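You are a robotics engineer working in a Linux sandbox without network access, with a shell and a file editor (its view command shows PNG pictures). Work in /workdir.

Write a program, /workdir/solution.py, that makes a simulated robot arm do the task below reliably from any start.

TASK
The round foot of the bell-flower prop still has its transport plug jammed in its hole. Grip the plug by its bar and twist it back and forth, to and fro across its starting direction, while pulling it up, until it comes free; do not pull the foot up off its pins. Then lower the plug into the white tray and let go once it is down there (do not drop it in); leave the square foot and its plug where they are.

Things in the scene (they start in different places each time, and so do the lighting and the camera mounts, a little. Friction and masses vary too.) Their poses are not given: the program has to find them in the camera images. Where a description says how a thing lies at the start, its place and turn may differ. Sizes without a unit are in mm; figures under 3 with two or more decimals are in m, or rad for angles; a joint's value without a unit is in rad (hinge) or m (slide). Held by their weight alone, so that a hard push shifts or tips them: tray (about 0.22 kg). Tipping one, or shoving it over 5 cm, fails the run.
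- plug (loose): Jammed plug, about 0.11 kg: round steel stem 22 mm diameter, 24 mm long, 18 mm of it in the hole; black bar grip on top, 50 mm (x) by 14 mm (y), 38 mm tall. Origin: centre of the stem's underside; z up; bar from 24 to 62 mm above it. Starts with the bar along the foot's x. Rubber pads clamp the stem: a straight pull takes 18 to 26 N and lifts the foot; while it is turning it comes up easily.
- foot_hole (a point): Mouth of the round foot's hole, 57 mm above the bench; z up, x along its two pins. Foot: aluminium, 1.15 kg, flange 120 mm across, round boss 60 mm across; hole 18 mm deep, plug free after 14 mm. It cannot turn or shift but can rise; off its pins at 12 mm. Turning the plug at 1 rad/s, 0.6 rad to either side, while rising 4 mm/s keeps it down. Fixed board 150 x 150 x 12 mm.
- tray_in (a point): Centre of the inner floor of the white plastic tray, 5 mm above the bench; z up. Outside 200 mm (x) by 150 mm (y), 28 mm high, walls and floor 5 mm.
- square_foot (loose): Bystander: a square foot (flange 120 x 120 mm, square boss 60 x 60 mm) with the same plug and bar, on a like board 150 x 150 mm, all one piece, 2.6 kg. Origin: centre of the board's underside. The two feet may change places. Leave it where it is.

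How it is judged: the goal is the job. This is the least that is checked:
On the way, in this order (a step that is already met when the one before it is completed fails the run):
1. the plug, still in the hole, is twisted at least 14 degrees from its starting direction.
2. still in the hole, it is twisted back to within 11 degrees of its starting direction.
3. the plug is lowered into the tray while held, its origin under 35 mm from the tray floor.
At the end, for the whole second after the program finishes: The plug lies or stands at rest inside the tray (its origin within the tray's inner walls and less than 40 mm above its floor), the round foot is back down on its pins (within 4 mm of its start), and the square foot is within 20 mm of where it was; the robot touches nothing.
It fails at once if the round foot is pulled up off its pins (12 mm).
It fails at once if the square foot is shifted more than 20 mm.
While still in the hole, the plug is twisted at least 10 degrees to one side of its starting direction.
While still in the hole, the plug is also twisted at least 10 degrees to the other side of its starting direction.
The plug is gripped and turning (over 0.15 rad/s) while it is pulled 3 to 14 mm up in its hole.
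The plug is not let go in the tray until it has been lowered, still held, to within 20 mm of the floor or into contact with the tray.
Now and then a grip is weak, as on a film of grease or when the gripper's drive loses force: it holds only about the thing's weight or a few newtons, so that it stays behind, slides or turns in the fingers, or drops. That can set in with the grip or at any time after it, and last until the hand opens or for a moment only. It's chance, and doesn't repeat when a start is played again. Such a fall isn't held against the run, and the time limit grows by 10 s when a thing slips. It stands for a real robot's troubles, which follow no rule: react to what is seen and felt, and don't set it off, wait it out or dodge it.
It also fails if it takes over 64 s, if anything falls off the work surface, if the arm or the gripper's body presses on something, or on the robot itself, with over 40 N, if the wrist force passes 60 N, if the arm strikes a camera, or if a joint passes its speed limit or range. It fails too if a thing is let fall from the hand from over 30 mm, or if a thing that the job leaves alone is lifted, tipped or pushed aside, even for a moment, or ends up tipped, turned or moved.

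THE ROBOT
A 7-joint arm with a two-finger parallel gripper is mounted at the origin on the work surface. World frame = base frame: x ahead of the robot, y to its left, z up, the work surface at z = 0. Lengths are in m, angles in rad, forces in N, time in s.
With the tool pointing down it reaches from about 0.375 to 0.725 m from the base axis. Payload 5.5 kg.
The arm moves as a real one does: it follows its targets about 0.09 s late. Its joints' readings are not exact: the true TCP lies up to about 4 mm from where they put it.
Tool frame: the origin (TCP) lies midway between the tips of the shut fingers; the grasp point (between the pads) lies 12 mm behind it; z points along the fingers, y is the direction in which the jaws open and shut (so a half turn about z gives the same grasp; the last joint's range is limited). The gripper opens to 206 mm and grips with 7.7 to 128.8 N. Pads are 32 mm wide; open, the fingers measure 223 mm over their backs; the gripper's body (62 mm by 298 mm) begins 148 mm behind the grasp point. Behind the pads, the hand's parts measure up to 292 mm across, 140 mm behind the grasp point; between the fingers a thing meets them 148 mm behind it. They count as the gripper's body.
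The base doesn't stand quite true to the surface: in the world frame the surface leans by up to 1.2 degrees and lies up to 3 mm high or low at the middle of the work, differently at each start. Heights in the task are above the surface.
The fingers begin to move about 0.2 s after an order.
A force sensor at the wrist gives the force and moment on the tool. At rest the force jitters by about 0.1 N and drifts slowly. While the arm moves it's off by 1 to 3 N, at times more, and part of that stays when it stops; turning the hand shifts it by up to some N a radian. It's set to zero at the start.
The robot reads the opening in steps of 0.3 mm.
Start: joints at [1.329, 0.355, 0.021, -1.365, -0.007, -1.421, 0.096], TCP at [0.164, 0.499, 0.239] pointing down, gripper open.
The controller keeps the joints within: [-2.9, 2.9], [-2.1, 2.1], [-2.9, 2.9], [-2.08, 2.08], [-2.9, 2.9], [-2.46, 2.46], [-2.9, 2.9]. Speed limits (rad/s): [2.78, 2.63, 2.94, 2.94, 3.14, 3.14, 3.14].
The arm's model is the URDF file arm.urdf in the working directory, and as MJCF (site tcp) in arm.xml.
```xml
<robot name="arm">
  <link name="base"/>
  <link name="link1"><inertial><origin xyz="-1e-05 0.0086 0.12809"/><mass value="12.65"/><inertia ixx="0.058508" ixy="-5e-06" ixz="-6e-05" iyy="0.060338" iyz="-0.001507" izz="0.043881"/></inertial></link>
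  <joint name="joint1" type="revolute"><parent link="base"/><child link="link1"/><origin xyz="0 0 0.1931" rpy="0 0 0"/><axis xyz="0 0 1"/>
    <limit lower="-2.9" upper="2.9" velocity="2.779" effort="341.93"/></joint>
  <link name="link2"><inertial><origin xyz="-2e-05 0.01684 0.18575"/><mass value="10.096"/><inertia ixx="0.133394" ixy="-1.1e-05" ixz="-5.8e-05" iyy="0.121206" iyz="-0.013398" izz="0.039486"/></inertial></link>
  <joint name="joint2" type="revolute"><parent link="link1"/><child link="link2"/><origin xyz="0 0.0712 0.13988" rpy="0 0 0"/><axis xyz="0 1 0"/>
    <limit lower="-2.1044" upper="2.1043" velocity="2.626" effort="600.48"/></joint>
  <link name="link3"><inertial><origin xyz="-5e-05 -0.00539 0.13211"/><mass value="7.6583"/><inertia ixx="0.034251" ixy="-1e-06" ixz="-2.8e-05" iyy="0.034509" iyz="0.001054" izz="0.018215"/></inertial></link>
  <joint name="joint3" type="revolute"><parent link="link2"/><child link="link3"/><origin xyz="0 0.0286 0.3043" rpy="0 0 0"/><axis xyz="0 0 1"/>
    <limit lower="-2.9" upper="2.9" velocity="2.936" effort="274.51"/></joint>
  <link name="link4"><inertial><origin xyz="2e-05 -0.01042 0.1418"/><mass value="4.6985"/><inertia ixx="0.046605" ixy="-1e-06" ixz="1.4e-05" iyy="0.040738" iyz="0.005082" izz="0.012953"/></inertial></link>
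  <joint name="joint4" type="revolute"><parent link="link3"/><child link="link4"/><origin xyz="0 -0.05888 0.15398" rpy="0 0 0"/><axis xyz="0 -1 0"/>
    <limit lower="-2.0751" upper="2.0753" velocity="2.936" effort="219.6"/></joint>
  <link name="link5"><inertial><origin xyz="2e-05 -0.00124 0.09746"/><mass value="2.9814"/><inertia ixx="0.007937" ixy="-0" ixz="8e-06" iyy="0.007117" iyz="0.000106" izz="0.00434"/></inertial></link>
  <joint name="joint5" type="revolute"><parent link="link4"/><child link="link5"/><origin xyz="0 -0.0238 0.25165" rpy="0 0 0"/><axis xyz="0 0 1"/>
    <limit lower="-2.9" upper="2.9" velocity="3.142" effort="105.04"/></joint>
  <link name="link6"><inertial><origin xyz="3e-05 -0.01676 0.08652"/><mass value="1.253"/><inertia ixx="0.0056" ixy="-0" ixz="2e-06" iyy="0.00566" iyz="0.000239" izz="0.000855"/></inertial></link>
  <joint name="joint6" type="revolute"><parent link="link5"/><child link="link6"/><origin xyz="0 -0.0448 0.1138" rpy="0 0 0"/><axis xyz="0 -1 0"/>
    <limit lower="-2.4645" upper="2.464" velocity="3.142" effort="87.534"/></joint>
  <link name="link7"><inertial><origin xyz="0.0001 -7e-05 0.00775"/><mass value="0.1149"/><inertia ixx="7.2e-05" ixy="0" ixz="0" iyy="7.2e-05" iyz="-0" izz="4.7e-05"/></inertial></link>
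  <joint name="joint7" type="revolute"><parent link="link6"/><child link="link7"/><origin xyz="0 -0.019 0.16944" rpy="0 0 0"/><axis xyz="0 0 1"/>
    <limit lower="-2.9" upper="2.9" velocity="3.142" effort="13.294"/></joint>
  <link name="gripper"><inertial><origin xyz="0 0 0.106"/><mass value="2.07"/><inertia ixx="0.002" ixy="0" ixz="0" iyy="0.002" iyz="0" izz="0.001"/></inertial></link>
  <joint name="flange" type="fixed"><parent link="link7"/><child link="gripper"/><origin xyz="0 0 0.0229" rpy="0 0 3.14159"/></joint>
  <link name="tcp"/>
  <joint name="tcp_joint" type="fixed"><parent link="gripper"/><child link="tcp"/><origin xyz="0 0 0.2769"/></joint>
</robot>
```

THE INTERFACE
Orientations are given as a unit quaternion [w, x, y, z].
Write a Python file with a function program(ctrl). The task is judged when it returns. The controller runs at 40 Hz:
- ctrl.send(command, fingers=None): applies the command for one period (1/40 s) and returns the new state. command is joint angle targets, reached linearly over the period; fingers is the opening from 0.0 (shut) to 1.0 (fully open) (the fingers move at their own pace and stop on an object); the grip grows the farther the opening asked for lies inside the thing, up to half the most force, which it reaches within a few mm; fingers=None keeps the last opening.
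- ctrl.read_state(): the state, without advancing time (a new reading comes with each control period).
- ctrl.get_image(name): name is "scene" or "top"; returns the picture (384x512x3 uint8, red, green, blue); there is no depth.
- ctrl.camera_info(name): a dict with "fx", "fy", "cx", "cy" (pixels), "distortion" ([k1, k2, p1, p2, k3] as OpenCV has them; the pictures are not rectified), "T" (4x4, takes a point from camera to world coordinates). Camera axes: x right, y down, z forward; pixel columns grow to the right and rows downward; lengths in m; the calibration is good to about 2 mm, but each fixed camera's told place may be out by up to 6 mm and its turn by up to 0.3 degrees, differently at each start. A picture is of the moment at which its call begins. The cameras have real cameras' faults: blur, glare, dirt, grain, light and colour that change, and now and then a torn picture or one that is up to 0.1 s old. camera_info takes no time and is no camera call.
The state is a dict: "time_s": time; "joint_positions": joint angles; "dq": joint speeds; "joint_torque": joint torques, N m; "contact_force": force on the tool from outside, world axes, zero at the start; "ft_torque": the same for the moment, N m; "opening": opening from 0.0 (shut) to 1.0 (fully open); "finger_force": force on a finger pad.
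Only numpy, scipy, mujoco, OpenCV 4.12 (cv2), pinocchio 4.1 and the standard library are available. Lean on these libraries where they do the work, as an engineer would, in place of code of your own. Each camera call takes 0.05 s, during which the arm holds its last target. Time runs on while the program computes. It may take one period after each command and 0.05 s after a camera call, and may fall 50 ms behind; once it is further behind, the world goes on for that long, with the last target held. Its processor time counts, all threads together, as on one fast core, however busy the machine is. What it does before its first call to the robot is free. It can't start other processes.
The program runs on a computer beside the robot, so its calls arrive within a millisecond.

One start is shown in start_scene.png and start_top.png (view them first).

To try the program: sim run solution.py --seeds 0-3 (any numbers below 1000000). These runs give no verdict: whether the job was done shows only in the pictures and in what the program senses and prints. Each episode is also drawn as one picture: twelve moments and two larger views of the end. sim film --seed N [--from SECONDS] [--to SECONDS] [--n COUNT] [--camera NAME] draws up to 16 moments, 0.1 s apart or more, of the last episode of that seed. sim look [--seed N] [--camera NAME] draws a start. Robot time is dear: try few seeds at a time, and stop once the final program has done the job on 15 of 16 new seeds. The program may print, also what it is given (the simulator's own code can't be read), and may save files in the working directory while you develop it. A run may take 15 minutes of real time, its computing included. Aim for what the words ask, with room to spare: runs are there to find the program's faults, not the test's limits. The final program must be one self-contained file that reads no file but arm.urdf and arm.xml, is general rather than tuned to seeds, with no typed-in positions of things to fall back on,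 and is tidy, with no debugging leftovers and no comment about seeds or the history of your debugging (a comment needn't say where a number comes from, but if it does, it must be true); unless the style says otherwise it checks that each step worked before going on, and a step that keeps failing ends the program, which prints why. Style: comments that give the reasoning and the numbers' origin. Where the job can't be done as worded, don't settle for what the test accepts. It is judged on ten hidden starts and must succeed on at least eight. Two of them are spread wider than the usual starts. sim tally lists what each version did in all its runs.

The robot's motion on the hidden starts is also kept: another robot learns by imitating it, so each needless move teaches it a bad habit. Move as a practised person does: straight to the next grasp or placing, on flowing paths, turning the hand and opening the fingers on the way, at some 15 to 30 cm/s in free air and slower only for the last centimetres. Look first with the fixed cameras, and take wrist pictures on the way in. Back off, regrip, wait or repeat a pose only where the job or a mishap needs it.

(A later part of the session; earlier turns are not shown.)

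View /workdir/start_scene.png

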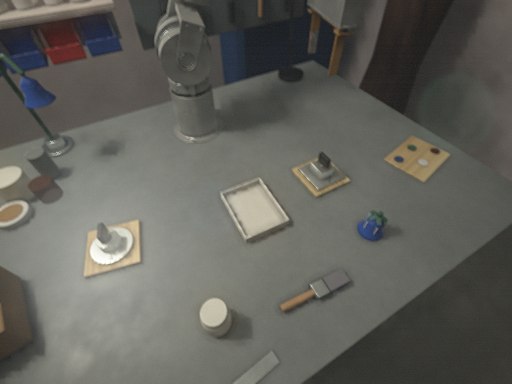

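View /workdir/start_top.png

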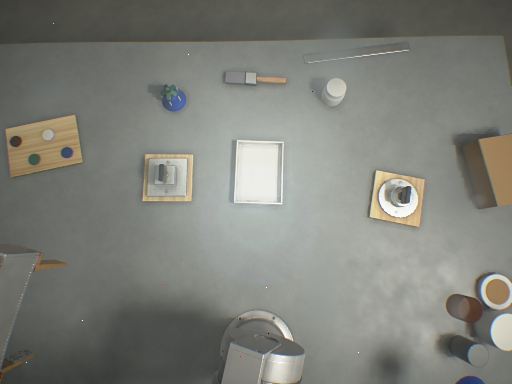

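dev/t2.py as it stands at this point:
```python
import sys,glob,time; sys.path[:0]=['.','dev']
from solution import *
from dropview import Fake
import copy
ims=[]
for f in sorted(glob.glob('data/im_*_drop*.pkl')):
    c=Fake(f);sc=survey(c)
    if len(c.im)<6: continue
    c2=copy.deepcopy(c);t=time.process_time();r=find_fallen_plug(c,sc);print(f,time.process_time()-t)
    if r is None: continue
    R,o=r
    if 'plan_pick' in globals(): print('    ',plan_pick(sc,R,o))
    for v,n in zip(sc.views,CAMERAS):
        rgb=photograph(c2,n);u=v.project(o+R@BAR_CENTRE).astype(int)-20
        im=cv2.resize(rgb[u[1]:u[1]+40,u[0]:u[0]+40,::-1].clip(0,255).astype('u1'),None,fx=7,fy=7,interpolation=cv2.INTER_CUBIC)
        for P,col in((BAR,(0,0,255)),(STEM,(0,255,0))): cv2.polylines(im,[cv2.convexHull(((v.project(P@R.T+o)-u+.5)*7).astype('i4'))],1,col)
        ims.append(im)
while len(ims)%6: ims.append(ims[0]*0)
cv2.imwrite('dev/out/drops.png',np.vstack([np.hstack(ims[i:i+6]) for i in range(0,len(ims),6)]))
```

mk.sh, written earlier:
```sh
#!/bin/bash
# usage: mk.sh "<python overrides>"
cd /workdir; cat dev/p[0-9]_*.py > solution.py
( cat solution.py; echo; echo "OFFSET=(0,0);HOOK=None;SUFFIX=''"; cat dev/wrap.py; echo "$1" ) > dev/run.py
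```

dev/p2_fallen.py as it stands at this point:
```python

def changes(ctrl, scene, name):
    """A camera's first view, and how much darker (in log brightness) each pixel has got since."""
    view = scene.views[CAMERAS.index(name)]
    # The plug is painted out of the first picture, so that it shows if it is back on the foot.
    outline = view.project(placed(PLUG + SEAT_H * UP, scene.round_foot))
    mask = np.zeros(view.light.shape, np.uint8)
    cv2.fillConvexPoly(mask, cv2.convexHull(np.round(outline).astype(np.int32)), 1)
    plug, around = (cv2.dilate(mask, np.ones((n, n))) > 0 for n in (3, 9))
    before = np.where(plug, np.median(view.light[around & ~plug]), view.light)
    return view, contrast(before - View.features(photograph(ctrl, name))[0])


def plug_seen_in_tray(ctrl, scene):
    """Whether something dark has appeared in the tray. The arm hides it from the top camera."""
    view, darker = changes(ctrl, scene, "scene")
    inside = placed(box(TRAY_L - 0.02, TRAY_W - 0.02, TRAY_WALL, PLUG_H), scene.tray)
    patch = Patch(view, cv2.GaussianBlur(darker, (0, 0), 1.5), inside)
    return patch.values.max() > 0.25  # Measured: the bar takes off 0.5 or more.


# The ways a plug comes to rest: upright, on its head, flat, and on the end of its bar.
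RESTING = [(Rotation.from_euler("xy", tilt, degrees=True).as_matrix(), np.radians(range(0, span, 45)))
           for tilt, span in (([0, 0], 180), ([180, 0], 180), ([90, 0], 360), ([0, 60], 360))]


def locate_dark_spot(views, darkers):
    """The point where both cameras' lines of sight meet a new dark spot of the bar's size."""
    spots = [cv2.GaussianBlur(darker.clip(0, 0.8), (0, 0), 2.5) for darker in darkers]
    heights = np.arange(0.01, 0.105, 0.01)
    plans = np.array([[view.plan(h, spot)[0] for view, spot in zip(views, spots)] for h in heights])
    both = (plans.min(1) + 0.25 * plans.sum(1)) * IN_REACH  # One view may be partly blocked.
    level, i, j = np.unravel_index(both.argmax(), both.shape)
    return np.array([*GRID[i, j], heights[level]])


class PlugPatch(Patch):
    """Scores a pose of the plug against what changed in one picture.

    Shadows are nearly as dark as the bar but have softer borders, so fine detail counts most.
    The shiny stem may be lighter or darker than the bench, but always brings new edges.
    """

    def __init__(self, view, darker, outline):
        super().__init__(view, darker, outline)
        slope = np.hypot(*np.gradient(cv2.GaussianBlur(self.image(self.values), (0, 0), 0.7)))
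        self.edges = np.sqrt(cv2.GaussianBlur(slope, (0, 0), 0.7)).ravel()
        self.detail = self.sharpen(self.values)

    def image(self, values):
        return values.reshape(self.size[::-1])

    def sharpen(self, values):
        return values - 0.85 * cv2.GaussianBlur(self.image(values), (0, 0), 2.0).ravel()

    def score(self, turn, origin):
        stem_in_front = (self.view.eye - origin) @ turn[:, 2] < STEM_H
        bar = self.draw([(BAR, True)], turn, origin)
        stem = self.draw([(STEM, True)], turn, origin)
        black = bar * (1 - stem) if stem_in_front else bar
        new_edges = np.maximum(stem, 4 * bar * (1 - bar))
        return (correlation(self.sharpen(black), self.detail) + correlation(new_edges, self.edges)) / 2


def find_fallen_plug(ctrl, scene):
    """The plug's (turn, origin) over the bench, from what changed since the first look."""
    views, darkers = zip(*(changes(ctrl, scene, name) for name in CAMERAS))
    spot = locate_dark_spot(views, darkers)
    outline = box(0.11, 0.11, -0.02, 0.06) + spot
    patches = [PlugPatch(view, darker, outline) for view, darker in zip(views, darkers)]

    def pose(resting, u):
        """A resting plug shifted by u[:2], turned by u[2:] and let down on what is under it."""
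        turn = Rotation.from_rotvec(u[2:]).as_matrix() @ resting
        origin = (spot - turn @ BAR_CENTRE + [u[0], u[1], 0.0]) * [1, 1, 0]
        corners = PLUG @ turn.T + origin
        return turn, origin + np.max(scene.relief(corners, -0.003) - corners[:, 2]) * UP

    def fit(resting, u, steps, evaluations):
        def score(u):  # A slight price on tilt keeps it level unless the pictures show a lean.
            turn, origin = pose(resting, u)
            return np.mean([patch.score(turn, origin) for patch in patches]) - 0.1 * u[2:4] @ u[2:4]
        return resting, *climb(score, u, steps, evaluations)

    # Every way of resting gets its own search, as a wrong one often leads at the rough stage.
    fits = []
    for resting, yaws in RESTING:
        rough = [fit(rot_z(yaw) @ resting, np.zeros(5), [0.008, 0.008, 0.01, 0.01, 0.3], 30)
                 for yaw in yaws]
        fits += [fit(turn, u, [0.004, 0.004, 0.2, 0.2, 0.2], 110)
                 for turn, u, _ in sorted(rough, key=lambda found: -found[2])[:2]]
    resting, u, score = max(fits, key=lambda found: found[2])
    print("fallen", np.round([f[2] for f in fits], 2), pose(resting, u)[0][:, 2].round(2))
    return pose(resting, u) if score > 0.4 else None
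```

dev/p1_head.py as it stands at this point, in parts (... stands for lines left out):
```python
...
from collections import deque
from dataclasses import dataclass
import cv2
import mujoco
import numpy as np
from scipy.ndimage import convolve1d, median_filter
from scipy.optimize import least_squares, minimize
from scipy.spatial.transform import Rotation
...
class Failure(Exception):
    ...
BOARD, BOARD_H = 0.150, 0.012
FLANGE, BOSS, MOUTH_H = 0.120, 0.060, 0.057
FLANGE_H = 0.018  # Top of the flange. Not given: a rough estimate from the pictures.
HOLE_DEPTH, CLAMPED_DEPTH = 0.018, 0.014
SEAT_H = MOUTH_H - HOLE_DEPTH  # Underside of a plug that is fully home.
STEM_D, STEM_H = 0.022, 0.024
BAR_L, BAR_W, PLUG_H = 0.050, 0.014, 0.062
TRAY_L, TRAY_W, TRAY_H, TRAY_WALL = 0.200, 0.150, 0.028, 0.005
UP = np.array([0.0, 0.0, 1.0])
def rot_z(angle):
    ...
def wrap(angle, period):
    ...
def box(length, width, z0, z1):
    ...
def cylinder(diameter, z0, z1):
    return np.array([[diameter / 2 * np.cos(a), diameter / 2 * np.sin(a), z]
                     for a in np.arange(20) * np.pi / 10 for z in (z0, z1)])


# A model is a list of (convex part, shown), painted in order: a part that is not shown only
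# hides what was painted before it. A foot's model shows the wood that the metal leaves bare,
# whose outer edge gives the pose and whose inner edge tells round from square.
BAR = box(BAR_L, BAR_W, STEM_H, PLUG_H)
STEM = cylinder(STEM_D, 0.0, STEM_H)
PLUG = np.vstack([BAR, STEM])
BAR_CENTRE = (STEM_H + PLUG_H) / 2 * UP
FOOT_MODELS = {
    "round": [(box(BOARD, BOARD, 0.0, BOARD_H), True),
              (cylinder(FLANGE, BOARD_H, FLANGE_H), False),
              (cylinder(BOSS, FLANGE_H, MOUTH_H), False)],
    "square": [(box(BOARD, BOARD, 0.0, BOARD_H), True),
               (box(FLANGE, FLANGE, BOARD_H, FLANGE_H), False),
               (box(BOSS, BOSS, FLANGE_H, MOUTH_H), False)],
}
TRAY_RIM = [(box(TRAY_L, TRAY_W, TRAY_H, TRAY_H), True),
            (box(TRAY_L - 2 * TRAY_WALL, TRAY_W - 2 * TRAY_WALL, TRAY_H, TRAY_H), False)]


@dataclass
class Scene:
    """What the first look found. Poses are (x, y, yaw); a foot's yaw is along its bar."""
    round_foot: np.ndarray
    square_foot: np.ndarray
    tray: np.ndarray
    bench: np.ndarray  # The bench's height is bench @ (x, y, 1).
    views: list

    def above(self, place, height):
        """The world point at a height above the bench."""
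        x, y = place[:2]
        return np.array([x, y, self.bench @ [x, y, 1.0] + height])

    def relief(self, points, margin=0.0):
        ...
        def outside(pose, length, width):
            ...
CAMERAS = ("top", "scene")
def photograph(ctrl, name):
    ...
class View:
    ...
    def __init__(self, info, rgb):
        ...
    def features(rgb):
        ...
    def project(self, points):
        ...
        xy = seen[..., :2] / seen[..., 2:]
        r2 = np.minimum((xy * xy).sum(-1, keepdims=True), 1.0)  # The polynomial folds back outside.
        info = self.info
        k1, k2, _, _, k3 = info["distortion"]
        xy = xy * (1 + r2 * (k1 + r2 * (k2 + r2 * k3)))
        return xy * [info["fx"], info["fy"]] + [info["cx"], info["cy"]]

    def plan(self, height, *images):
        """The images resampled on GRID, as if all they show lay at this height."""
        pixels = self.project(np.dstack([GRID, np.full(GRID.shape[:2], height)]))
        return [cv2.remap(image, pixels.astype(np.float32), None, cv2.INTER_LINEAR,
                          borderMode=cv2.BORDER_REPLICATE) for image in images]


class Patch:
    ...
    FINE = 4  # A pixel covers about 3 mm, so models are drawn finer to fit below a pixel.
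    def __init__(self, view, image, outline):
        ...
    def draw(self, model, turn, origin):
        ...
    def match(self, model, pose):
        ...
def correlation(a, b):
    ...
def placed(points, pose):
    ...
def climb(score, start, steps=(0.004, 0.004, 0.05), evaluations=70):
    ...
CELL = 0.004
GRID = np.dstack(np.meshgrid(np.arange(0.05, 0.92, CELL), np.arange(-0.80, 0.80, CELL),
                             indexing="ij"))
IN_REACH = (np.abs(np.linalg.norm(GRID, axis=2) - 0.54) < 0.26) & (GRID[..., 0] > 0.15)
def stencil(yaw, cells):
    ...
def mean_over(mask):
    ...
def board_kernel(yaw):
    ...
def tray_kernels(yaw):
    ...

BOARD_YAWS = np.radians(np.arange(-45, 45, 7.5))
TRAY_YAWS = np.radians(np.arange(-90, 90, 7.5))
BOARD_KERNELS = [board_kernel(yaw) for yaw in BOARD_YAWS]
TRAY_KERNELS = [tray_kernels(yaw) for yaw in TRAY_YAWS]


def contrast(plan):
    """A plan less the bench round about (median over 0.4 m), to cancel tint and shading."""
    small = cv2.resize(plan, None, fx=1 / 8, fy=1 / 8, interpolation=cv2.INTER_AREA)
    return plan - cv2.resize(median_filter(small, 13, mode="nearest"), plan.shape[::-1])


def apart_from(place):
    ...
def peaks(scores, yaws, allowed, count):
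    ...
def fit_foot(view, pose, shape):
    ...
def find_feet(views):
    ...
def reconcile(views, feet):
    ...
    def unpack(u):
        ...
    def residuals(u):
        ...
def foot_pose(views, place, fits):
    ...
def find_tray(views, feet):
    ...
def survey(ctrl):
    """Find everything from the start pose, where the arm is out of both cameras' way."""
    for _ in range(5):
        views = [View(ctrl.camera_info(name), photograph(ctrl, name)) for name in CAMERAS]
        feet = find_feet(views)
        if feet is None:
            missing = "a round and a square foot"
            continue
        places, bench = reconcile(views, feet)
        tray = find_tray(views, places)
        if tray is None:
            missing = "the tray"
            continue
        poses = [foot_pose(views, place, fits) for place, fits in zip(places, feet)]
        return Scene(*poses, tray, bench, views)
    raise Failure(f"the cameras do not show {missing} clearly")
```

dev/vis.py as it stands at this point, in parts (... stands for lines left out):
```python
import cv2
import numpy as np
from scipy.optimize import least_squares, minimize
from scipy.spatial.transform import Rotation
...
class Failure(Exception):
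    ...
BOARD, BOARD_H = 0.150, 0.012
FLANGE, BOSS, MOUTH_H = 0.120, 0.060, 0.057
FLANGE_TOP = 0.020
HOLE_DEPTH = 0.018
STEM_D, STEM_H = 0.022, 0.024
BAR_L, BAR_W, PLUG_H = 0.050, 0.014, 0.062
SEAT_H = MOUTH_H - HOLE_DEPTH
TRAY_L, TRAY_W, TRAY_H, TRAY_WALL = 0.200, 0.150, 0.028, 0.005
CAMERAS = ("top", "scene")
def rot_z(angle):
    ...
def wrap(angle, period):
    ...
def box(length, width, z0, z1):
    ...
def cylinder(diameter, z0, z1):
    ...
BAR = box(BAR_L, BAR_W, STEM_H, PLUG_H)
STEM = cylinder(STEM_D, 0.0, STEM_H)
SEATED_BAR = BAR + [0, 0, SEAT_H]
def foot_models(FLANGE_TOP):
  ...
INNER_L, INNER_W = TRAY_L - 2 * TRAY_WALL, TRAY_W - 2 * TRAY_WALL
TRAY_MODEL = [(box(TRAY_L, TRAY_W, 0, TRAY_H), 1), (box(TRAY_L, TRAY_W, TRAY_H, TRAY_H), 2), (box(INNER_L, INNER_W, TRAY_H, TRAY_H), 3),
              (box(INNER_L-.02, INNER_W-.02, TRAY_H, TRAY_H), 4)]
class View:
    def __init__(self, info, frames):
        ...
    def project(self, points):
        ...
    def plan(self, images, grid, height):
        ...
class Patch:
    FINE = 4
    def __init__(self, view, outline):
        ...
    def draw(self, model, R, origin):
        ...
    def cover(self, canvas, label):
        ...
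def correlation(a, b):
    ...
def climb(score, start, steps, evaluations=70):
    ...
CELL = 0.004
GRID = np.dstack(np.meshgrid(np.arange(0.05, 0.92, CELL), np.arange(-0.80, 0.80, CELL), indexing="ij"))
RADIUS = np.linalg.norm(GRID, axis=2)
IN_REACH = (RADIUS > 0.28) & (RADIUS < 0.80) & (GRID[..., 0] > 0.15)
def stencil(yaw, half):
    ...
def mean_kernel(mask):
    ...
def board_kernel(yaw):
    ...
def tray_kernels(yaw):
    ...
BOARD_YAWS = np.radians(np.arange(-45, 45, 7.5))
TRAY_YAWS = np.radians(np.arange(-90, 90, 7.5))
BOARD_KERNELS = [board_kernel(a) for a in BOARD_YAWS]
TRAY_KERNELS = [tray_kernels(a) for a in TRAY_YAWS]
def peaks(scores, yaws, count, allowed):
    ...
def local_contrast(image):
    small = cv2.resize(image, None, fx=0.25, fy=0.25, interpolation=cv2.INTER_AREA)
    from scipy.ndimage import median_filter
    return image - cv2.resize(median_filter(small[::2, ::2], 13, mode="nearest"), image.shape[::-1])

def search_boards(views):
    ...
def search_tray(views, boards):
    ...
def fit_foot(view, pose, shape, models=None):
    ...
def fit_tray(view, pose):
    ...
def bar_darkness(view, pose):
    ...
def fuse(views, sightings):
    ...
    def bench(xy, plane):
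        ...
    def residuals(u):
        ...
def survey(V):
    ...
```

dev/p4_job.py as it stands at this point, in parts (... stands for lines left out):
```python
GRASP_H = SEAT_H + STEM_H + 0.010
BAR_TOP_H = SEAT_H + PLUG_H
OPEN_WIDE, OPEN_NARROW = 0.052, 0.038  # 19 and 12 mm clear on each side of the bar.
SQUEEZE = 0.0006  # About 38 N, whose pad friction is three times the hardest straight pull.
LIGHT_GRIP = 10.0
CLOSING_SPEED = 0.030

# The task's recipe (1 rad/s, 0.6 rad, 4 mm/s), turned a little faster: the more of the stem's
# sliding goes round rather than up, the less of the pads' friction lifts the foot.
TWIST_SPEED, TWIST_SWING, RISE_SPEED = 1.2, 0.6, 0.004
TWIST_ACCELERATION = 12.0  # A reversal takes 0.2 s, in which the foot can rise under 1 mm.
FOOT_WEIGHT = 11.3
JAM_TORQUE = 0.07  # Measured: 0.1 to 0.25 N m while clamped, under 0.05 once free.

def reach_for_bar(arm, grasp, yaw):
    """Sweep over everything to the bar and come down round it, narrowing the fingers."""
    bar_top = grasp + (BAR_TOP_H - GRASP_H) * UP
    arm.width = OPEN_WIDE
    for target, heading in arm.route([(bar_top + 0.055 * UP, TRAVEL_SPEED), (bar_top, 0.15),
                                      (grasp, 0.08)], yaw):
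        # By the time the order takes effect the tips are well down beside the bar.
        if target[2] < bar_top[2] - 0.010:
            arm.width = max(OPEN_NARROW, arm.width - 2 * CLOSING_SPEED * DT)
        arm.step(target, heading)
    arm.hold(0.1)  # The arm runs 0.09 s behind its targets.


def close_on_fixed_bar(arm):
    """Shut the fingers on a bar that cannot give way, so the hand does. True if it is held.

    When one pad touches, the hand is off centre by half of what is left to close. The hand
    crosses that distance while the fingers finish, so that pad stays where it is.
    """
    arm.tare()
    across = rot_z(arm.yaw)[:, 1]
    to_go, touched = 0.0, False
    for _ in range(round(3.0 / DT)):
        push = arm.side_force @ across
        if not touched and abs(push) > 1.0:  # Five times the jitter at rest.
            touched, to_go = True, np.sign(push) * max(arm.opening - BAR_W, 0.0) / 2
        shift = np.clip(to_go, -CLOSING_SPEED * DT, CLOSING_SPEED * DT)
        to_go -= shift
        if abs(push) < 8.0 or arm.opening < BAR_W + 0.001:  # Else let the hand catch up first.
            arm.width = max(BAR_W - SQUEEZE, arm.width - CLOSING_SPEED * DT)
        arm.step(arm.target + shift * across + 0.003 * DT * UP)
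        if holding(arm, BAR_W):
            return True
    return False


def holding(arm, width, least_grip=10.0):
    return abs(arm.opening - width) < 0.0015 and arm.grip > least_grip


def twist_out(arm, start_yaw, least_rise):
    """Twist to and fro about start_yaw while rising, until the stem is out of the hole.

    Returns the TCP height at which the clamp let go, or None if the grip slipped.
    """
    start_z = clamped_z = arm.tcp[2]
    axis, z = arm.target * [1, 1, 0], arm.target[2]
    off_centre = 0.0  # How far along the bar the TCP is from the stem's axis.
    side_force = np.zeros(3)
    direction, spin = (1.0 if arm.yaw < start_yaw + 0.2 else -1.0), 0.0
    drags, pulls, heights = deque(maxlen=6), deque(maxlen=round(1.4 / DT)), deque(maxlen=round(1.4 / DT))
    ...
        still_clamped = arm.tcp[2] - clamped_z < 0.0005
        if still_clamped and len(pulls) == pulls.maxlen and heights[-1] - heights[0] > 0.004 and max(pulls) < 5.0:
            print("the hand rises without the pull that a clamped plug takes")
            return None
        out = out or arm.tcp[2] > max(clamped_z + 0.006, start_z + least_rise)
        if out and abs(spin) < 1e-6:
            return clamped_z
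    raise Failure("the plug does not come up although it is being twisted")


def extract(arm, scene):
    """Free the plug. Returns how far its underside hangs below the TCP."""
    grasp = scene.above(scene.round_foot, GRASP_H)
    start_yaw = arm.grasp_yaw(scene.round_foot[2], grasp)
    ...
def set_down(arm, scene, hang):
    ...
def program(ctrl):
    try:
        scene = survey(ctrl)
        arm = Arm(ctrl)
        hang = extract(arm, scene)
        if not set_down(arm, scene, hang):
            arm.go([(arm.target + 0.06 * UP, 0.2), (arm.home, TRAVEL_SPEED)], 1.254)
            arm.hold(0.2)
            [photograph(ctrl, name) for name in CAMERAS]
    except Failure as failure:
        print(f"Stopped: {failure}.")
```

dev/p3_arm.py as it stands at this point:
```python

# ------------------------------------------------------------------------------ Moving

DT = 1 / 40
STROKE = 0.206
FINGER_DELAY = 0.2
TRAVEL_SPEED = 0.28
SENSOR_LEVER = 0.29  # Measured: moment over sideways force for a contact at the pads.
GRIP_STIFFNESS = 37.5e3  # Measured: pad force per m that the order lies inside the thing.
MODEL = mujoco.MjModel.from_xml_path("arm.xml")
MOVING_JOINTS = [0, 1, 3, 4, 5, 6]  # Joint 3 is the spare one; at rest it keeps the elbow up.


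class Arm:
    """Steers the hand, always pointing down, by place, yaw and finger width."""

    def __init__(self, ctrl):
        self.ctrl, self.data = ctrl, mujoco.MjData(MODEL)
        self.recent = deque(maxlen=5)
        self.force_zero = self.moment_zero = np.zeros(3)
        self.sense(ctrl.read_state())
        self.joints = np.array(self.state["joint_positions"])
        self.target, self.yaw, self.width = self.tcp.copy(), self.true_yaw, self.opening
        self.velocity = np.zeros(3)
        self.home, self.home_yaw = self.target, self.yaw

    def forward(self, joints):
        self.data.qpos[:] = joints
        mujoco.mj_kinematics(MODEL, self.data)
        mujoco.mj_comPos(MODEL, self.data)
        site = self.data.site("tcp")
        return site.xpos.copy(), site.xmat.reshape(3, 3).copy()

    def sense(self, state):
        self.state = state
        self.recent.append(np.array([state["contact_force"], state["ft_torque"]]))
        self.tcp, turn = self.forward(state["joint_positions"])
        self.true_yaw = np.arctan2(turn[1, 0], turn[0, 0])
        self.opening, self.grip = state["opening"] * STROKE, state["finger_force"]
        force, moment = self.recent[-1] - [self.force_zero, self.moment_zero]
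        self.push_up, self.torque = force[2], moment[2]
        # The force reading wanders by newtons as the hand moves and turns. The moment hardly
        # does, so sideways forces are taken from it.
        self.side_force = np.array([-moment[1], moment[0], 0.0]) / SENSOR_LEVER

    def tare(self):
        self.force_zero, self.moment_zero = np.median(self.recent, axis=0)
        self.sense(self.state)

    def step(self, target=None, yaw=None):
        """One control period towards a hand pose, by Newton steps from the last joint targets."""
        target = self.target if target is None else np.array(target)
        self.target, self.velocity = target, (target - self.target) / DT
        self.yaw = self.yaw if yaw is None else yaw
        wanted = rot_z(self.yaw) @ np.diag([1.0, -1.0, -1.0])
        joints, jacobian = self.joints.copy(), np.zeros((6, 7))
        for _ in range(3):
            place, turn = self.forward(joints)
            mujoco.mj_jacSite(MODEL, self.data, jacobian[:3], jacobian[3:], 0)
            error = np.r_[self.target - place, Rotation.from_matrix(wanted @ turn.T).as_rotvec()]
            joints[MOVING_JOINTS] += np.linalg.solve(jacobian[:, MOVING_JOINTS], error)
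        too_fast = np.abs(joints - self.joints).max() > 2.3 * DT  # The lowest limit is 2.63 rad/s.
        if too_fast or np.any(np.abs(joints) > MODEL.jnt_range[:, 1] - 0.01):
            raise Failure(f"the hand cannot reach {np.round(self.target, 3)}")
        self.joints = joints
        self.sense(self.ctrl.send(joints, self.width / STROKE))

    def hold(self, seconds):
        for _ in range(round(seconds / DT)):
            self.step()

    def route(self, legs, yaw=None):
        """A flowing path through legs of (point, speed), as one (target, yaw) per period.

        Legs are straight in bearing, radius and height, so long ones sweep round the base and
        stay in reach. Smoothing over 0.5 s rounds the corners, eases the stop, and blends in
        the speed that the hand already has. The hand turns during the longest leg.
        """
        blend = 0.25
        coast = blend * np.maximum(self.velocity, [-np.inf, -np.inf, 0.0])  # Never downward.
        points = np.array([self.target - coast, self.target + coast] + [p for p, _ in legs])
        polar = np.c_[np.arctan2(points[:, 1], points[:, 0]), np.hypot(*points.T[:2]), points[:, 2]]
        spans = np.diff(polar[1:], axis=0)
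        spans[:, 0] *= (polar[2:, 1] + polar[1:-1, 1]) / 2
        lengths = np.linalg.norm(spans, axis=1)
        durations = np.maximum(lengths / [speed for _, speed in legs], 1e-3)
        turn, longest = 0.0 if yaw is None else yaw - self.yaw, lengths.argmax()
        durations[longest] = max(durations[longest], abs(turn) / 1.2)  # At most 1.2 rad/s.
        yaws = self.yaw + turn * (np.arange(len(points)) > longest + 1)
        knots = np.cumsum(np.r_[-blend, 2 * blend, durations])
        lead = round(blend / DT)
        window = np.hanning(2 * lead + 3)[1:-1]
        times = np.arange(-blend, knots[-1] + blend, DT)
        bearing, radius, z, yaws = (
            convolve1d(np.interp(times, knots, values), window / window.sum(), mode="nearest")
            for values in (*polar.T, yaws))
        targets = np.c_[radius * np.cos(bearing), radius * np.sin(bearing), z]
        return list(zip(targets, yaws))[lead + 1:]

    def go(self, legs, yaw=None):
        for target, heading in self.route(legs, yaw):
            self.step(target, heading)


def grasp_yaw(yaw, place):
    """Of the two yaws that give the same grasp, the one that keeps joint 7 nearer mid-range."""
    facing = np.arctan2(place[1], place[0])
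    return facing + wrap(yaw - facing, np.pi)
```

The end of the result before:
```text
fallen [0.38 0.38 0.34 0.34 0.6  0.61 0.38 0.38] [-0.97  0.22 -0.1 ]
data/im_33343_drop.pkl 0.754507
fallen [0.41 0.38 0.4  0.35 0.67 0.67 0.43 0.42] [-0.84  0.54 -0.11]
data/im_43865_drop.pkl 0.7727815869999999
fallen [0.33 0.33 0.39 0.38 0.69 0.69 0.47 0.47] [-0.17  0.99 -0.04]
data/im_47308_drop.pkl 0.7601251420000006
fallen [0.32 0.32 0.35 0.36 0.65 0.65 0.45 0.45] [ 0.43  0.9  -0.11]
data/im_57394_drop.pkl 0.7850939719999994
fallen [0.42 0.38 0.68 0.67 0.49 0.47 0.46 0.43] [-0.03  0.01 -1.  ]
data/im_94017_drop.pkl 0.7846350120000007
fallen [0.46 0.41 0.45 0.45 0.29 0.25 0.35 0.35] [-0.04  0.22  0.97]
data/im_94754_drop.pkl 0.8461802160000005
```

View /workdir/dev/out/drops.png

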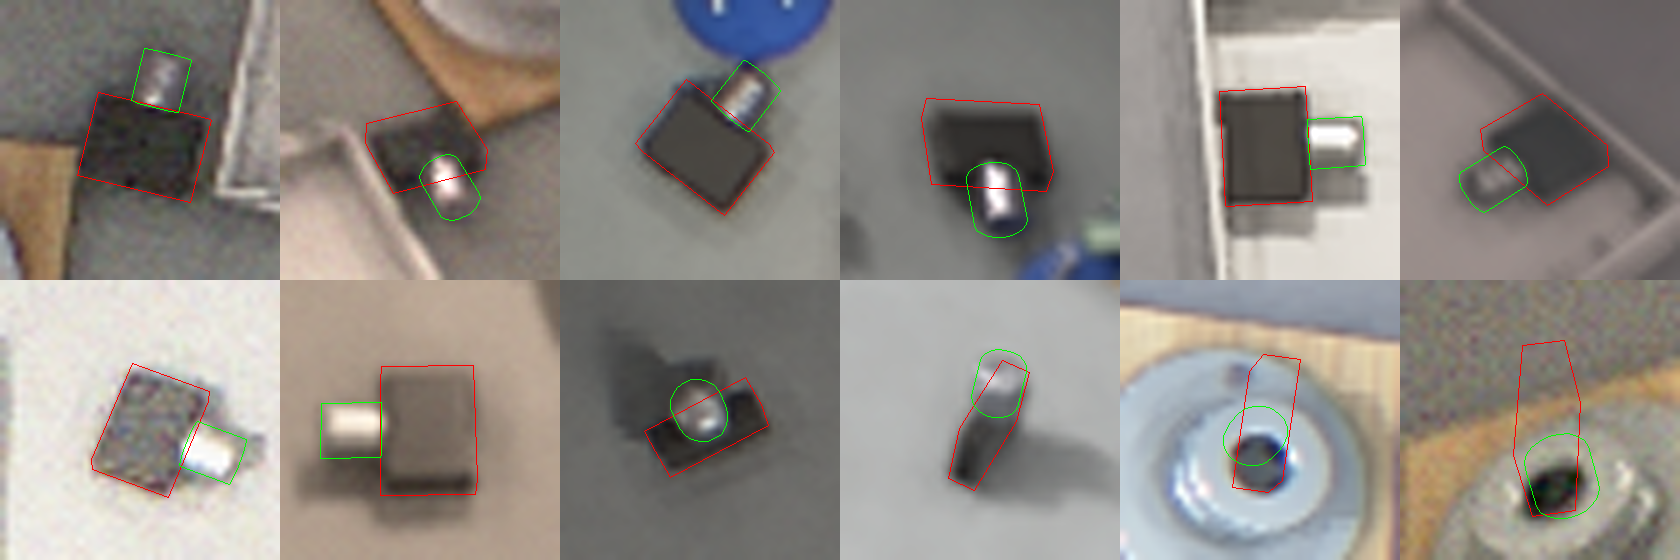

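```bash
cd /workdir; python3 - <<'E'
p='dev/p2_fallen.py';s=open(p).read()
s=s.replace("def locate_dark_spot(views, darkers):","def locate_dark_spot(scene, darkers):")
s=s.replace('''    spots = [cv2.GaussianBlur(darker.clip(0, 0.8), (0, 0), 2.5) for darker in darkers]
    heights = np.arange(0.01, 0.105, 0.01)
    plans = np.array([[view.plan(h, spot)[0] for view, spot in zip(views, spots)] for h in heights])
''','''    hole = placed(cylinder(STEM_D, MOUTH_H, MOUTH_H), scene.round_foot)  # Dark when empty.
    heights, plans = np.arange(0.01, 0.105, 0.01), []
    for view, darker in zip(scene.views, darkers):
        spots = cv2.GaussianBlur(darker.clip(0, 0.8) * ~view.mask(hole, 0), (0, 0), 2.5)
        plans.append([view.plan(height, spots)[0] for height in heights])
''').replace("(plans.min(1) + 0.25 * plans.sum(1))","(np.min(plans, 0) + 0.25 * np.sum(plans, 0))")
a=s.index("def changes");b=s.index("# The ways a plug")
s=s[:a]+'''# ------------------------------------------------------------------------------ Seeing the plug


def darkening(ctrl, scene, name):
    """How much darker, in log brightness, each pixel has got since the first look."""
    view = scene.views[CAMERAS.index(name)]
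    # The plug is painted out of the first picture, so that it shows if it is back on the foot.
    seated = placed(PLUG + SEAT_H * UP, scene.round_foot)
    plug, around = view.mask(seated, 1), view.mask(seated, 4)
    before = np.where(plug, np.median(view.light[around & ~plug]), view.light)
    return contrast(before - View.features(photograph(ctrl, name))[0])


def plug_seen_in_tray(ctrl, scene):
    """Whether something dark has appeared in the tray. The arm hides it from the top camera."""
    inside = placed(box(TRAY_L - 0.02, TRAY_W - 0.02, TRAY_WALL, TRAY_H), scene.tray)
    darker = cv2.GaussianBlur(darkening(ctrl, scene, "scene"), (0, 0), 1.0)
    print("seen", darker[scene.views[CAMERAS.index("scene")].mask(inside, 0)].max())
    return darker[scene.views[CAMERAS.index("scene")].mask(inside, 0)].max() > 0.25


'''+s[b:]
s=s.replace('''    views, darkers = zip(*(changes(ctrl, scene, name) for name in CAMERAS))
    spot = locate_dark_spot(views, darkers)''','''    darkers = [darkening(ctrl, scene, name) for name in CAMERAS]
    spot = locate_dark_spot(scene, darkers)''').replace("zip(views, darkers)]","zip(scene.views, darkers)]")
s=s.replace("    return pose(resting, u) if score > 0.4 else None","    # Measured: the true pose scores 0.6 or more, wrong ones under 0.5.\n    return pose(resting, u) if score > 0.48 else None")
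open(p,'w').write(s)
p='dev/p1_head.py';s=open(p).read()
s=s.replace('''    def plan(self, height, *images):''','''    def mask(self, points, margin):
        """The pixels within a margin (in pixels) of a convex thing's outline."""
        canvas = np.zeros(self.light.shape, np.uint8)
        cv2.fillConvexPoly(canvas, cv2.convexHull(self.project(points).round().astype(np.int32)), 1)
        return cv2.dilate(canvas, np.ones((2 * margin + 1,) * 2, np.uint8)) > 0

    def plan(self, height, *images):''')
s=s.replace('''"""A plan less the bench round about (median over 0.4 m), to cancel tint and shading."""''','''"""An image less its median over some 100 pixels, to cancel tint and shading."""''').replace("def contrast(plan):","def contrast(image):").replace("cv2.resize(plan, None","cv2.resize(image, None").replace('return plan - cv2.resize(median_filter(small, 13, mode="nearest"), plan.shape[::-1])','return image - cv2.resize(median_filter(small, 13, mode="nearest"), image.shape[::-1])')
s=s.replace("    views: list\n","    views: list\n    aim: np.ndarray  # From where the cameras put a thing to where the hand meets it, once felt.\n").replace("Scene(*poses, tray, bench, views)","Scene(*poses, tray, bench, views, np.zeros(3))")
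s=s.replace('''"""The world point at a height above the bench."""''','''"""The hand's target for a point at a height above the bench."""''').replace("return np.array([x, y, self.bench @ [x, y, 1.0] + height])","return np.array([x, y, self.bench @ [x, y, 1.0] + height]) + self.aim")
open(p,'w').write(s)
E
cat > dev/p4_job.py <<'E'

# ------------------------------------------------------------------------------ Freeing the plug

# Fingertips 12 mm above the bar's lower edge and 18 mm above the boss: 26 mm of pad on the bar,
# and room for the height to be some 10 mm out.
GRASP_H = SEAT_H + STEM_H + 0.012
BAR_TOP_H = SEAT_H + PLUG_H
OPEN_WIDE, OPEN_NARROW = 0.052, 0.038  # 19 and 12 mm clear on each side of the bar.
CLOSING_SPEED = 0.030
# The pads' friction is about 1 (measured), so this grip holds 45 N: three times the hardest
# pull needed, yet the bar slides before a knock can take the wrist to its 60 N limit.
GRIP = 22.5

# The task's recipe (1 rad/s, 0.6 rad, 4 mm/s), turned a little faster: the more of the stem's
# sliding goes round rather than up, the less of the clamp's friction lifts the foot.
TWIST_SPEED, TWIST_SWING, RISE_SPEED = 1.2, 0.6, 0.004
TWIST_ACCELERATION = 12.0  # A reversal, when the foot is dragged along, takes only 0.2 s.
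FOOT_WEIGHT = 1.15 * 9.81
CLAMP_TORQUE = 0.07  # Measured: 0.1 to 0.3 N m while clamped, up to about 0.06 once free.
FREED_RISE = 0.012  # Measured: the hand's rise at which that torque ends.


def reach_for_bar(arm, grasp, yaw):
    """Sweep over everything to the bar and come down round it, narrowing the fingers."""
    bar_top = grasp + (BAR_TOP_H - GRASP_H) * UP
    legs = [(bar_top + 0.055 * UP, TRAVEL_SPEED), (bar_top, 0.15), (grasp, 0.08)]
    arm.width = OPEN_WIDE
    for target, heading in arm.route(legs, yaw):
        if target[2] < bar_top[2] - 0.010:  # The tips are beside the bar when this takes effect.
            arm.width = max(OPEN_NARROW, arm.width - 2 * CLOSING_SPEED * DT)
        arm.step(target, heading)
        arm.check_unobstructed()
    arm.hold(ARM_LAG)


def holding_bar(arm):
    return abs(arm.opening - BAR_W) < 0.0015 and arm.grip > GRIP / 2


def close_on_fixed_bar(arm):
    """Shut the fingers on a bar that cannot give way, so the hand does. True if it is held.

    When one pad touches, the hand is off centre by half of what is left to close. The hand
    crosses that distance while the fingers finish, so that pad stays where it is.
    """
    arm.tare()
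    across, shut = rot_z(arm.yaw)[:, 1], BAR_W - GRIP / GRIP_STIFFNESS
    to_go, touched, time_shut = 0.0, False, 0.0
    for _ in range(round(3.0 / DT)):
        push = arm.side_force @ across
        if not touched and abs(push) > 1.0:  # Ten times the sensor's jitter.
            touched, to_go = True, np.sign(push) * max(arm.opening - BAR_W, 0.0) / 2
        shift = np.clip(to_go, -CLOSING_SPEED * DT, CLOSING_SPEED * DT)
        to_go -= shift
        if abs(push) < 8.0 or arm.opening < BAR_W + 0.001:  # Else let the hand catch up first.
            arm.width = max(shut, arm.width - CLOSING_SPEED * DT)
        # After the descent the joints' friction is still loaded downward, and a sideways shift
        # would dip the hand onto the plug (measured: up to 39 N). Easing up unloads it.
        arm.step(arm.target + shift * across + 0.0025 * DT * UP)
        if holding_bar(arm):
            return True
        time_shut += DT * (arm.width == shut)
        if time_shut > FINGER_DELAY + 0.4:
            break
    return False


class Clamp:
    """Judges from the wrist sensor what the clamp is doing to the plug during one grip."""

    def __init__(self, height):
        self.start = self.last_felt = self.height = height
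        self.drags = deque(maxlen=6)
        window = round(1.4 / DT)  # A little over one stroke, so it always holds a reversal.
        self.pulls, self.heights = deque(maxlen=window), deque(maxlen=window)
        self.pull = 0.0

    def update(self, arm):
        self.height = arm.tcp[2]
        self.heights.append(self.height)
        self.pulls.append(-arm.push_up)
        self.pull = np.median(list(self.pulls)[-12:])  # Looks past the peak at a reversal.
        wrist_speed = arm.state["dq"][6]  # Joint 7 points down, so a drag has the same sign.
        if abs(wrist_speed) > 0.8 * TWIST_SPEED:
            self.drags.append(np.sign(wrist_speed) * arm.torque)
            if np.median(self.drags) > CLAMP_TORQUE:
                self.last_felt = self.height

    def passed_by(self, distance):
        """Whether the hand has risen this far since the clamp was last felt, and pulls no foot."""
        return (len(self.drags) == self.drags.maxlen and self.pull < 0.6 * FOOT_WEIGHT
                and self.height > self.last_felt + distance)

    def plug_left_behind(self):
        """Slippery pads still turn the bar, but slide up it.

        Then the clamp is felt higher up than the hole is deep, or, sooner, the hand rises
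        without the pull that a sound grip takes at each reversal (measured: over 10 N).
        """
        rising_idly = (len(self.pulls) == self.pulls.maxlen and max(self.pulls) < 5.5
                       and self.last_felt - self.heights[0] > 0.004)
        return rising_idly or self.last_felt - self.start > HOLE_DEPTH + 0.001


def twist_out(arm, start_yaw, least_rise):
    """Twist to and fro about start_yaw while rising, until the stem is out of the hole.

    Returns the TCP height at which the clamp let go, or None if the grip slipped.
    """
    clamp = Clamp(arm.tcp[2])
    first_yaw, centre = arm.yaw, arm.target.copy()
    off_axis, side_force = 0.0, np.zeros(3)  # off_axis: stem's axis to TCP, along the bar.
    direction, spin, out = (1.0 if arm.yaw < start_yaw + 0.2 else -1.0), 0.0, False

    def swing(yaw):
        return rot_z(yaw)[:, 0] - rot_z(first_yaw)[:, 0]

    for _ in range(round(12.0 / DT)):
        if direction * (arm.yaw - start_yaw) + spin ** 2 / (2 * TWIST_ACCELERATION) >= TWIST_SWING:
            direction = -direction
        wanted = 0.0 if out else direction * TWIST_SPEED
        spin += np.clip(wanted - spin, -TWIST_ACCELERATION * DT, TWIST_ACCELERATION * DT)
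        yaw = arm.yaw + spin * DT

        # Give way to sideways force, at once (0.1 mm/N) and by drifting (0.8 mm/s per N): gentle
        # gains for an arm that lags and resists with about 4 N/mm (measured). Force that swings
        # with the twist shows that the hand turns about the wrong point of the bar.
        side_force += 0.4 * (arm.side_force - side_force)
        centre += 0.0008 * side_force * DT
        off_axis = np.clip(off_axis + 0.004 * side_force @ swing(arm.true_yaw) * DT, -0.012, 0.012)

        # Stop rising as the pull nears the foot's weight: twisting alone lets the foot sink back.
        speed = RISE_SPEED * (3.0 if clamp.passed_by(0.0005) else 1.0)
        centre[2] += speed * np.clip((FOOT_WEIGHT - clamp.pull) / 2, 0.0, 1.0) * DT
        if clamp.height < clamp.start + 0.002:  # And rise faster if pressing on the hole's floor.
            centre[2] += np.clip(0.0005 * (arm.push_up - 3.0), 0.0, 0.012) * DT
        arm.step(centre + off_axis * swing(yaw) + 0.0001 * side_force, yaw)

        clamp.update(arm)
        if not holding_bar(arm) or clamp.plug_left_behind():
            return None
        out = out or (clamp.passed_by(HOLE_DEPTH - FREED_RISE)
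                      and clamp.height > clamp.start + least_rise)
        if out and abs(spin) < 1e-6:
            return clamp.last_felt
    raise Failure("the plug does not come up although it is being twisted")


def extract(arm, scene, yaw, raised=0.0):
    """Free a plug whose bar lies along yaw and which stands up to `raised` above its seat.

    Returns how far its underside hangs below the TCP, or None if it must be looked for.
    """
    def grasp():
        # This keeps the tips clear of the stem, and on the bar, however little it has risen.
        return scene.above(scene.round_foot, GRASP_H + 0.6 * raised)

    yaw = grasp_yaw(yaw, grasp())
    start_yaw = yaw + wrap(scene.round_foot[2] - yaw, np.pi)
    reach_for_bar(arm, grasp(), yaw)
    misses = 0
    for attempt in range(4):
        if attempt:
            # Let go, and take the bar afresh at the yaw to which it has been turned.
            yaw = arm.yaw + wrap(arm.true_yaw - arm.yaw, 2 * np.pi)
            arm.width = OPEN_NARROW
            arm.step(yaw=yaw)
            arm.hold(FINGER_DELAY)
            arm.go([(grasp(), 0.06)])
            arm.hold(ARM_LAG)
        if not close_on_fixed_bar(arm):
            print("The fingers did not get a firm hold of the bar.")
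            misses += 1
            if misses == 2:
                break
            continue
        scene.aim[:2] = arm.tcp[:2] - scene.round_foot[:2]
        gripped_at = arm.tcp[2]
        freed_at = twist_out(arm, start_yaw, HOLE_DEPTH - raised)
        if freed_at is not None:
            return freed_at - scene.above(scene.round_foot, SEAT_H + FREED_RISE)[2]
        print("The grip slipped while twisting.")
        raised = np.clip(raised + arm.tcp[2] - gripped_at, 0.0, CLAMPED_DEPTH)
    arm.open(OPEN_NARROW)
    return None


# ------------------------------------------------------------------------------ Setting it down

# The arm is heavy and stiff: a rigid contact peaks at about 4 N per mm/s (measured).
CREEP_SPEED = 0.007
LIGHT_GRIP = 10.0  # Lets the bar slide at about 25 N (measured), whatever the speed.


class Touch:
    """Feels a contact from below as a step in the force, which drifts while the arm moves."""

    def __init__(self):
        self.forces = deque(maxlen=14)

    def felt(self, arm):
        self.forces.append(arm.push_up)
        # Two readings in a row, 8 N up: the sensor's motion error seldom passes 4 N (measured).
        return len(self.forces) > 4 and min(self.forces[-1], self.forces[-2]) > np.median(self.forces) + 8.0


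def set_down(arm, scene, hang, sure_of_hang):
    """Carry the plug to the tray, lower it until it touches, and let go. False if it was lost.

    hang is how far its underside is below the TCP.
    """
    touch = scene.above(scene.tray, TRAY_WALL + hang)
    # First straight up, by more than the pads overlap the bar, in case the plug stays behind.
    # Then on a slope to over the tray, or level if the slope would pass too near something.
    clear, over = arm.target + 0.040 * UP, touch + 0.055 * UP
    line = np.linspace(clear, over, 30)
    needed = scene.relief(line, 0.08) + scene.above(scene.tray, hang + 0.012)[2]
    if np.any(line[:, 2] < needed):
        clear[2] = over[2] = max(clear[2], over[2], needed.max())
    # The floor was met within 3 mm of where it was expected (measured). Past that the hand
    # creeps, since pads that slide down a slippery bar end up striking the stem.
    legs = [(clear, 0.12), (over, TRAVEL_SPEED)]
    if sure_of_hang:
        legs += [(touch + 0.010 * UP, 0.12), (touch - 0.004 * UP, 0.022)]
    else:
        legs += [(touch + 0.030 * UP, 0.12), (touch + 0.012 * UP, 0.04)]
    legs += [(touch - (0.022 if sure_of_hang else 0.045) * UP, CREEP_SPEED)]

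    floor, grips, eased = Touch(), deque(maxlen=3), not sure_of_hang
    for target, yaw in arm.route(legs):
        low = target[2] < touch[2] + 0.028 and np.linalg.norm((target - touch)[:2]) < 0.02
        if low and not eased:  # Takes effect 0.2 s later, with the plug inside the tray.
            arm.width, eased = arm.width + max(arm.grip - LIGHT_GRIP, 0.0) / GRIP_STIFFNESS, True
        arm.step(target, yaw)
        grips.append(arm.grip)
        if floor.felt(arm) and low:
            break
        if max(grips) < 0.1:
            if low and arm.tcp[2] < touch[2] + 0.010:
                break  # It has only slid the last millimetres onto the floor.
            return False
        if not low:
            arm.check_unobstructed()
    else:
        raise Failure("the tray's floor was not felt")
    print("touch", arm.tcp[2] - touch[2])
    arm.step([*arm.target[:2], arm.tcp[2]])  # Take back the descent that the arm still owes.
    arm.open(arm.opening + 0.020)
    arm.go([(scene.above(scene.tray, PLUG_H + 0.055), 0.18)])
    return True


# ------------------------------------------------------------------------------ After a fall

# Ways to hold the plug, in its own frame: (point between the pads, closing direction, width).
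# The stem is taken near its end, so that the 32 mm pads stay clear of the bar.
HOLDS = [([0, 0, 0.043], [0, 1, 0], BAR_W), ([0, 0, 0.040], [1, 0, 0], BAR_L),
         ([0, 0, 0.005], [1, 0, 0], STEM_D), ([0, 0, 0.005], [0, 1, 0], STEM_D),
         ([0, 0, PLUG_H / 2], [0, 0, 1], PLUG_H)]
FINGER_ROOM = 0.011  # Between each open finger and the plug.
PAD_WIDTH, FINGER_THICKNESS = 0.032, 0.0085


def plan_pick(scene, turn, origin):
    """The hold with most room for the fingers: (tips, yaw, width, height to creep from)."""
    corners = PLUG @ turn.T + origin
    best, plan = -np.inf, None
    for rank, (point, closing, width) in enumerate(HOLDS):
        centre, closing = origin + turn @ point, turn @ closing
        if abs(closing[2]) > 0.6:
            continue
        yaw = np.arctan2(closing[1], closing[0]) - np.pi / 2
        tips = max(centre[2] - 0.010, corners[:, 2].min() + 0.003)
        # The pads close on the widest part that lies above the tips, which must be this one.
        between = (np.linspace(corners[::-1], corners, 9).reshape(-1, 3) - centre) @ rot_z(yaw)
        between = between[(np.abs(between[:, 0]) < PAD_WIDTH / 2) & (between[:, 2] > tips - centre[2])]
        if 2 * np.abs(between[:, 1]).max(initial=0.0) > width + 0.005 + 0.02 * abs(closing[2]):
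            continue
        fingers = np.array([[x, side * y, 0.0] for side in (-1, 1)
                            for x in np.linspace(-PAD_WIDTH / 2, PAD_WIDTH / 2, 9)
                            for y in width / 2 + np.linspace(0.005, FINGER_ROOM + FINGER_THICKNESS, 6)])
        fingers = fingers @ rot_z(yaw).T + centre
        under, near = scene.relief(fingers).max(), scene.relief(fingers, 0.008).max()
        lifted = max(tips, under + 0.003)
        # Lose merit for pads kept off the plug, for close shaves and for a slanting grip.
        merit = -(3 * (lifted - tips) + 0.3 * max(near - lifted, 0.0) + 0.015 * abs(closing[2]) + 0.0005 * rank)
        if lifted < centre[2] + 0.006 and merit > best:
            best, plan = merit, (np.array([*centre[:2], lifted]), yaw, width, max(lifted, near) + 0.009)
    return plan


def pick_up(arm, scene, turn, origin):
    """Grip a loose plug. Returns how far it hangs below the TCP, or None if it was missed."""
    plan = plan_pick(scene, turn, origin)
    if plan is None:
        raise Failure("the fallen plug lies where the fingers cannot get round it")
    tips, yaw, width, creep_from = plan
    print("pick", plan)
    grasp, slow = scene.above(tips, tips[2]), scene.above(tips, creep_from)
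    legs = [(scene.above(tips, BAR_TOP_H + 0.055), TRAVEL_SPEED), (slow + 0.025 * UP, 0.18),
            (slow, 0.06), (grasp, CREEP_SPEED)]
    arm.width, ground = width + 2 * FINGER_ROOM, Touch()
    for target, heading in arm.route(legs, grasp_yaw(yaw, grasp)):
        arm.step(target, heading)
        if ground.felt(arm) and target[2] < slow[2] + 0.025:
            arm.go([(arm.tcp + 0.003 * UP, 0.02)])  # So that the tips do not scrape as they close.
            break
    # The plug may settle between the pads, so it gets the full grip, which follows it for 3 mm.
    while arm.grip < GRIP and arm.width > 0.0:
        arm.width = max(arm.width - 1.5 * CLOSING_SPEED * DT, 0.0)
        arm.step()
    arm.hold(FINGER_DELAY)
    if arm.opening < BAR_W - 0.002 or arm.grip < GRIP:
        arm.open(width + 2 * FINGER_ROOM)
        return None
    return arm.tcp[2] - scene.above(tips, (PLUG @ turn.T + origin)[:, 2].min())[2]


def recover(ctrl, arm, scene):
    """Get out of the cameras' way, find the plug and take it. Returns its hang, or None."""
    rise = max(0.05, scene.above(arm.target, BAR_TOP_H + 0.055)[2] - arm.target[2])
    arm.go([(arm.target + arm.coast() + rise * UP, 0.2), (arm.home, TRAVEL_SPEED)], arm.home_yaw)
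    if arm.grip > 1.0:
        return PLUG_H  # It only slid and was caught again: it may hang by its very top.
    arm.hold(ARM_LAG)
    found = find_fallen_plug(ctrl, scene) or find_fallen_plug(ctrl, scene)
    if found is None:
        raise Failure("the plug is nowhere to be seen within reach")
    turn, origin = found
    if np.linalg.norm(origin[:2] - scene.round_foot[:2]) < 0.012 and turn[2, 2] > 0.9:
        return extract(arm, scene, np.arctan2(turn[1, 0], turn[0, 0]), CLAMPED_DEPTH)
    # Even one that fell into the tray is taken up again: the job is to lower it there.
    return pick_up(arm, scene, turn, origin)


def do_job(ctrl):
    scene = survey(ctrl)
    arm = Arm(ctrl)
    hang = extract(arm, scene, scene.round_foot[2])
    for attempt in range(4):
        if attempt:
            print("The plug is not where it should be: looking for it.")
            hang = recover(ctrl, arm, scene)
        if hang is not None and set_down(arm, scene, hang, sure_of_hang=attempt == 0):
            if plug_seen_in_tray(ctrl, scene):
                return
    raise Failure("the plug was lost or missed four times")


def program(ctrl):
    try:
        do_job(ctrl)
        print("The plug is in the tray.")
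    except Failure as failure:
        print(f"Stopped: {failure}.")
E
python3 - <<'E'
p='/workdir/dev/p3_arm.py';s=open(p).read()
s=s.replace("FINGER_DELAY = 0.2\n","ARM_LAG, FINGER_DELAY = 0.1, 0.2\nBLEND = 0.25  # Paths are smoothed over this time before and after each moment.\n")
s=s.replace("""        blend = 0.25
        coast = blend * np.maximum(self.velocity, [-np.inf, -np.inf, 0.0])  # Never downward.
""","        coast = self.coast()\n").replace("-blend, 2 * blend","-BLEND, 2 * BLEND").replace("round(blend /","round(BLEND /").replace("np.arange(-blend, knots[-1] + blend","np.arange(-BLEND, knots[-1] + BLEND").replace("Smoothing over 0.5 s rounds","Smoothing rounds")
s=s.replace("    def route(",'''    def open(self, width):
        """Open the fingers, and wait until they have let go."""
        self.width = width
        self.hold(FINGER_DELAY + 2 * DT)
        for _ in range(round(1.0 / DT)):
            if self.grip < 0.1 or self.opening > width - 0.002:
                return
            self.step()
        raise Failure("the fingers do not open")

    def check_unobstructed(self):
        if np.hypot(self.push_up, np.linalg.norm(self.side_force)) > 35.0:
            raise Failure("the hand has run into something")

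    def coast(self):
        """The way the hand makes while its present speed is blended away, but never downward."""
        return BLEND * np.maximum(self.velocity, [-np.inf, -np.inf, 0.0])

    def route(''')
open(p,'w').write(s)
E
dev/mk.sh ""; python3 dev/t2.py
```

```text
fallen [0.38 0.38 0.34 0.34 0.6  0.61 0.38 0.38] [-0.97  0.22 -0.1 ]
data/im_33343_drop.pkl 0.720456166
     (array([0.53333833, 0.16258891, 0.003     ]), np.float64(1.345205057612537), 0.062, np.float64(0.020999999999999998))
fallen [0.41 0.38 0.4  0.35 0.67 0.67 0.43 0.42] [-0.84  0.54 -0.11]
data/im_43865_drop.pkl 0.7457075070000001
     (array([0.72195407, 0.20614518, 0.003     ]), np.float64(-3.7136983757948028), 0.05, np.float64(0.012))
fallen [0.33 0.33 0.39 0.38 0.69 0.69 0.47 0.47] [-0.17  0.99 -0.04]
data/im_47308_drop.pkl 0.739155824
     (array([ 0.45029834, -0.05864378,  0.008     ]), np.float64(-4.5420676530099415), 0.022, np.float64(0.017))
fallen [0.32 0.32 0.35 0.36 0.65 0.65 0.45 0.45] [ 0.43  0.9  -0.11]
data/im_57394_drop.pkl 0.7478548169999994
     (array([ 0.66425749, -0.1222795 ,  0.003     ]), np.float64(1.1245212955024018), 0.05, np.float64(0.012))
fallen [0.42 0.38 0.68 0.67 0.49 0.47 0.46 0.43] [-0.03  0.01 -1.  ]
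data/im_94017_drop.pkl 0.7306948210000002
     (array([0.56944406, 0.18219801, 0.01285305]), np.float64(0.5441628265390337), 0.05, np.float64(0.02185304771775555))
fallen [0.17 0.17 0.2  0.2  0.3  0.29 0.21 0.21] [ 0.93 -0.37 -0.01]
data/im_94754_drop.pkl 0.6908114059999999
```

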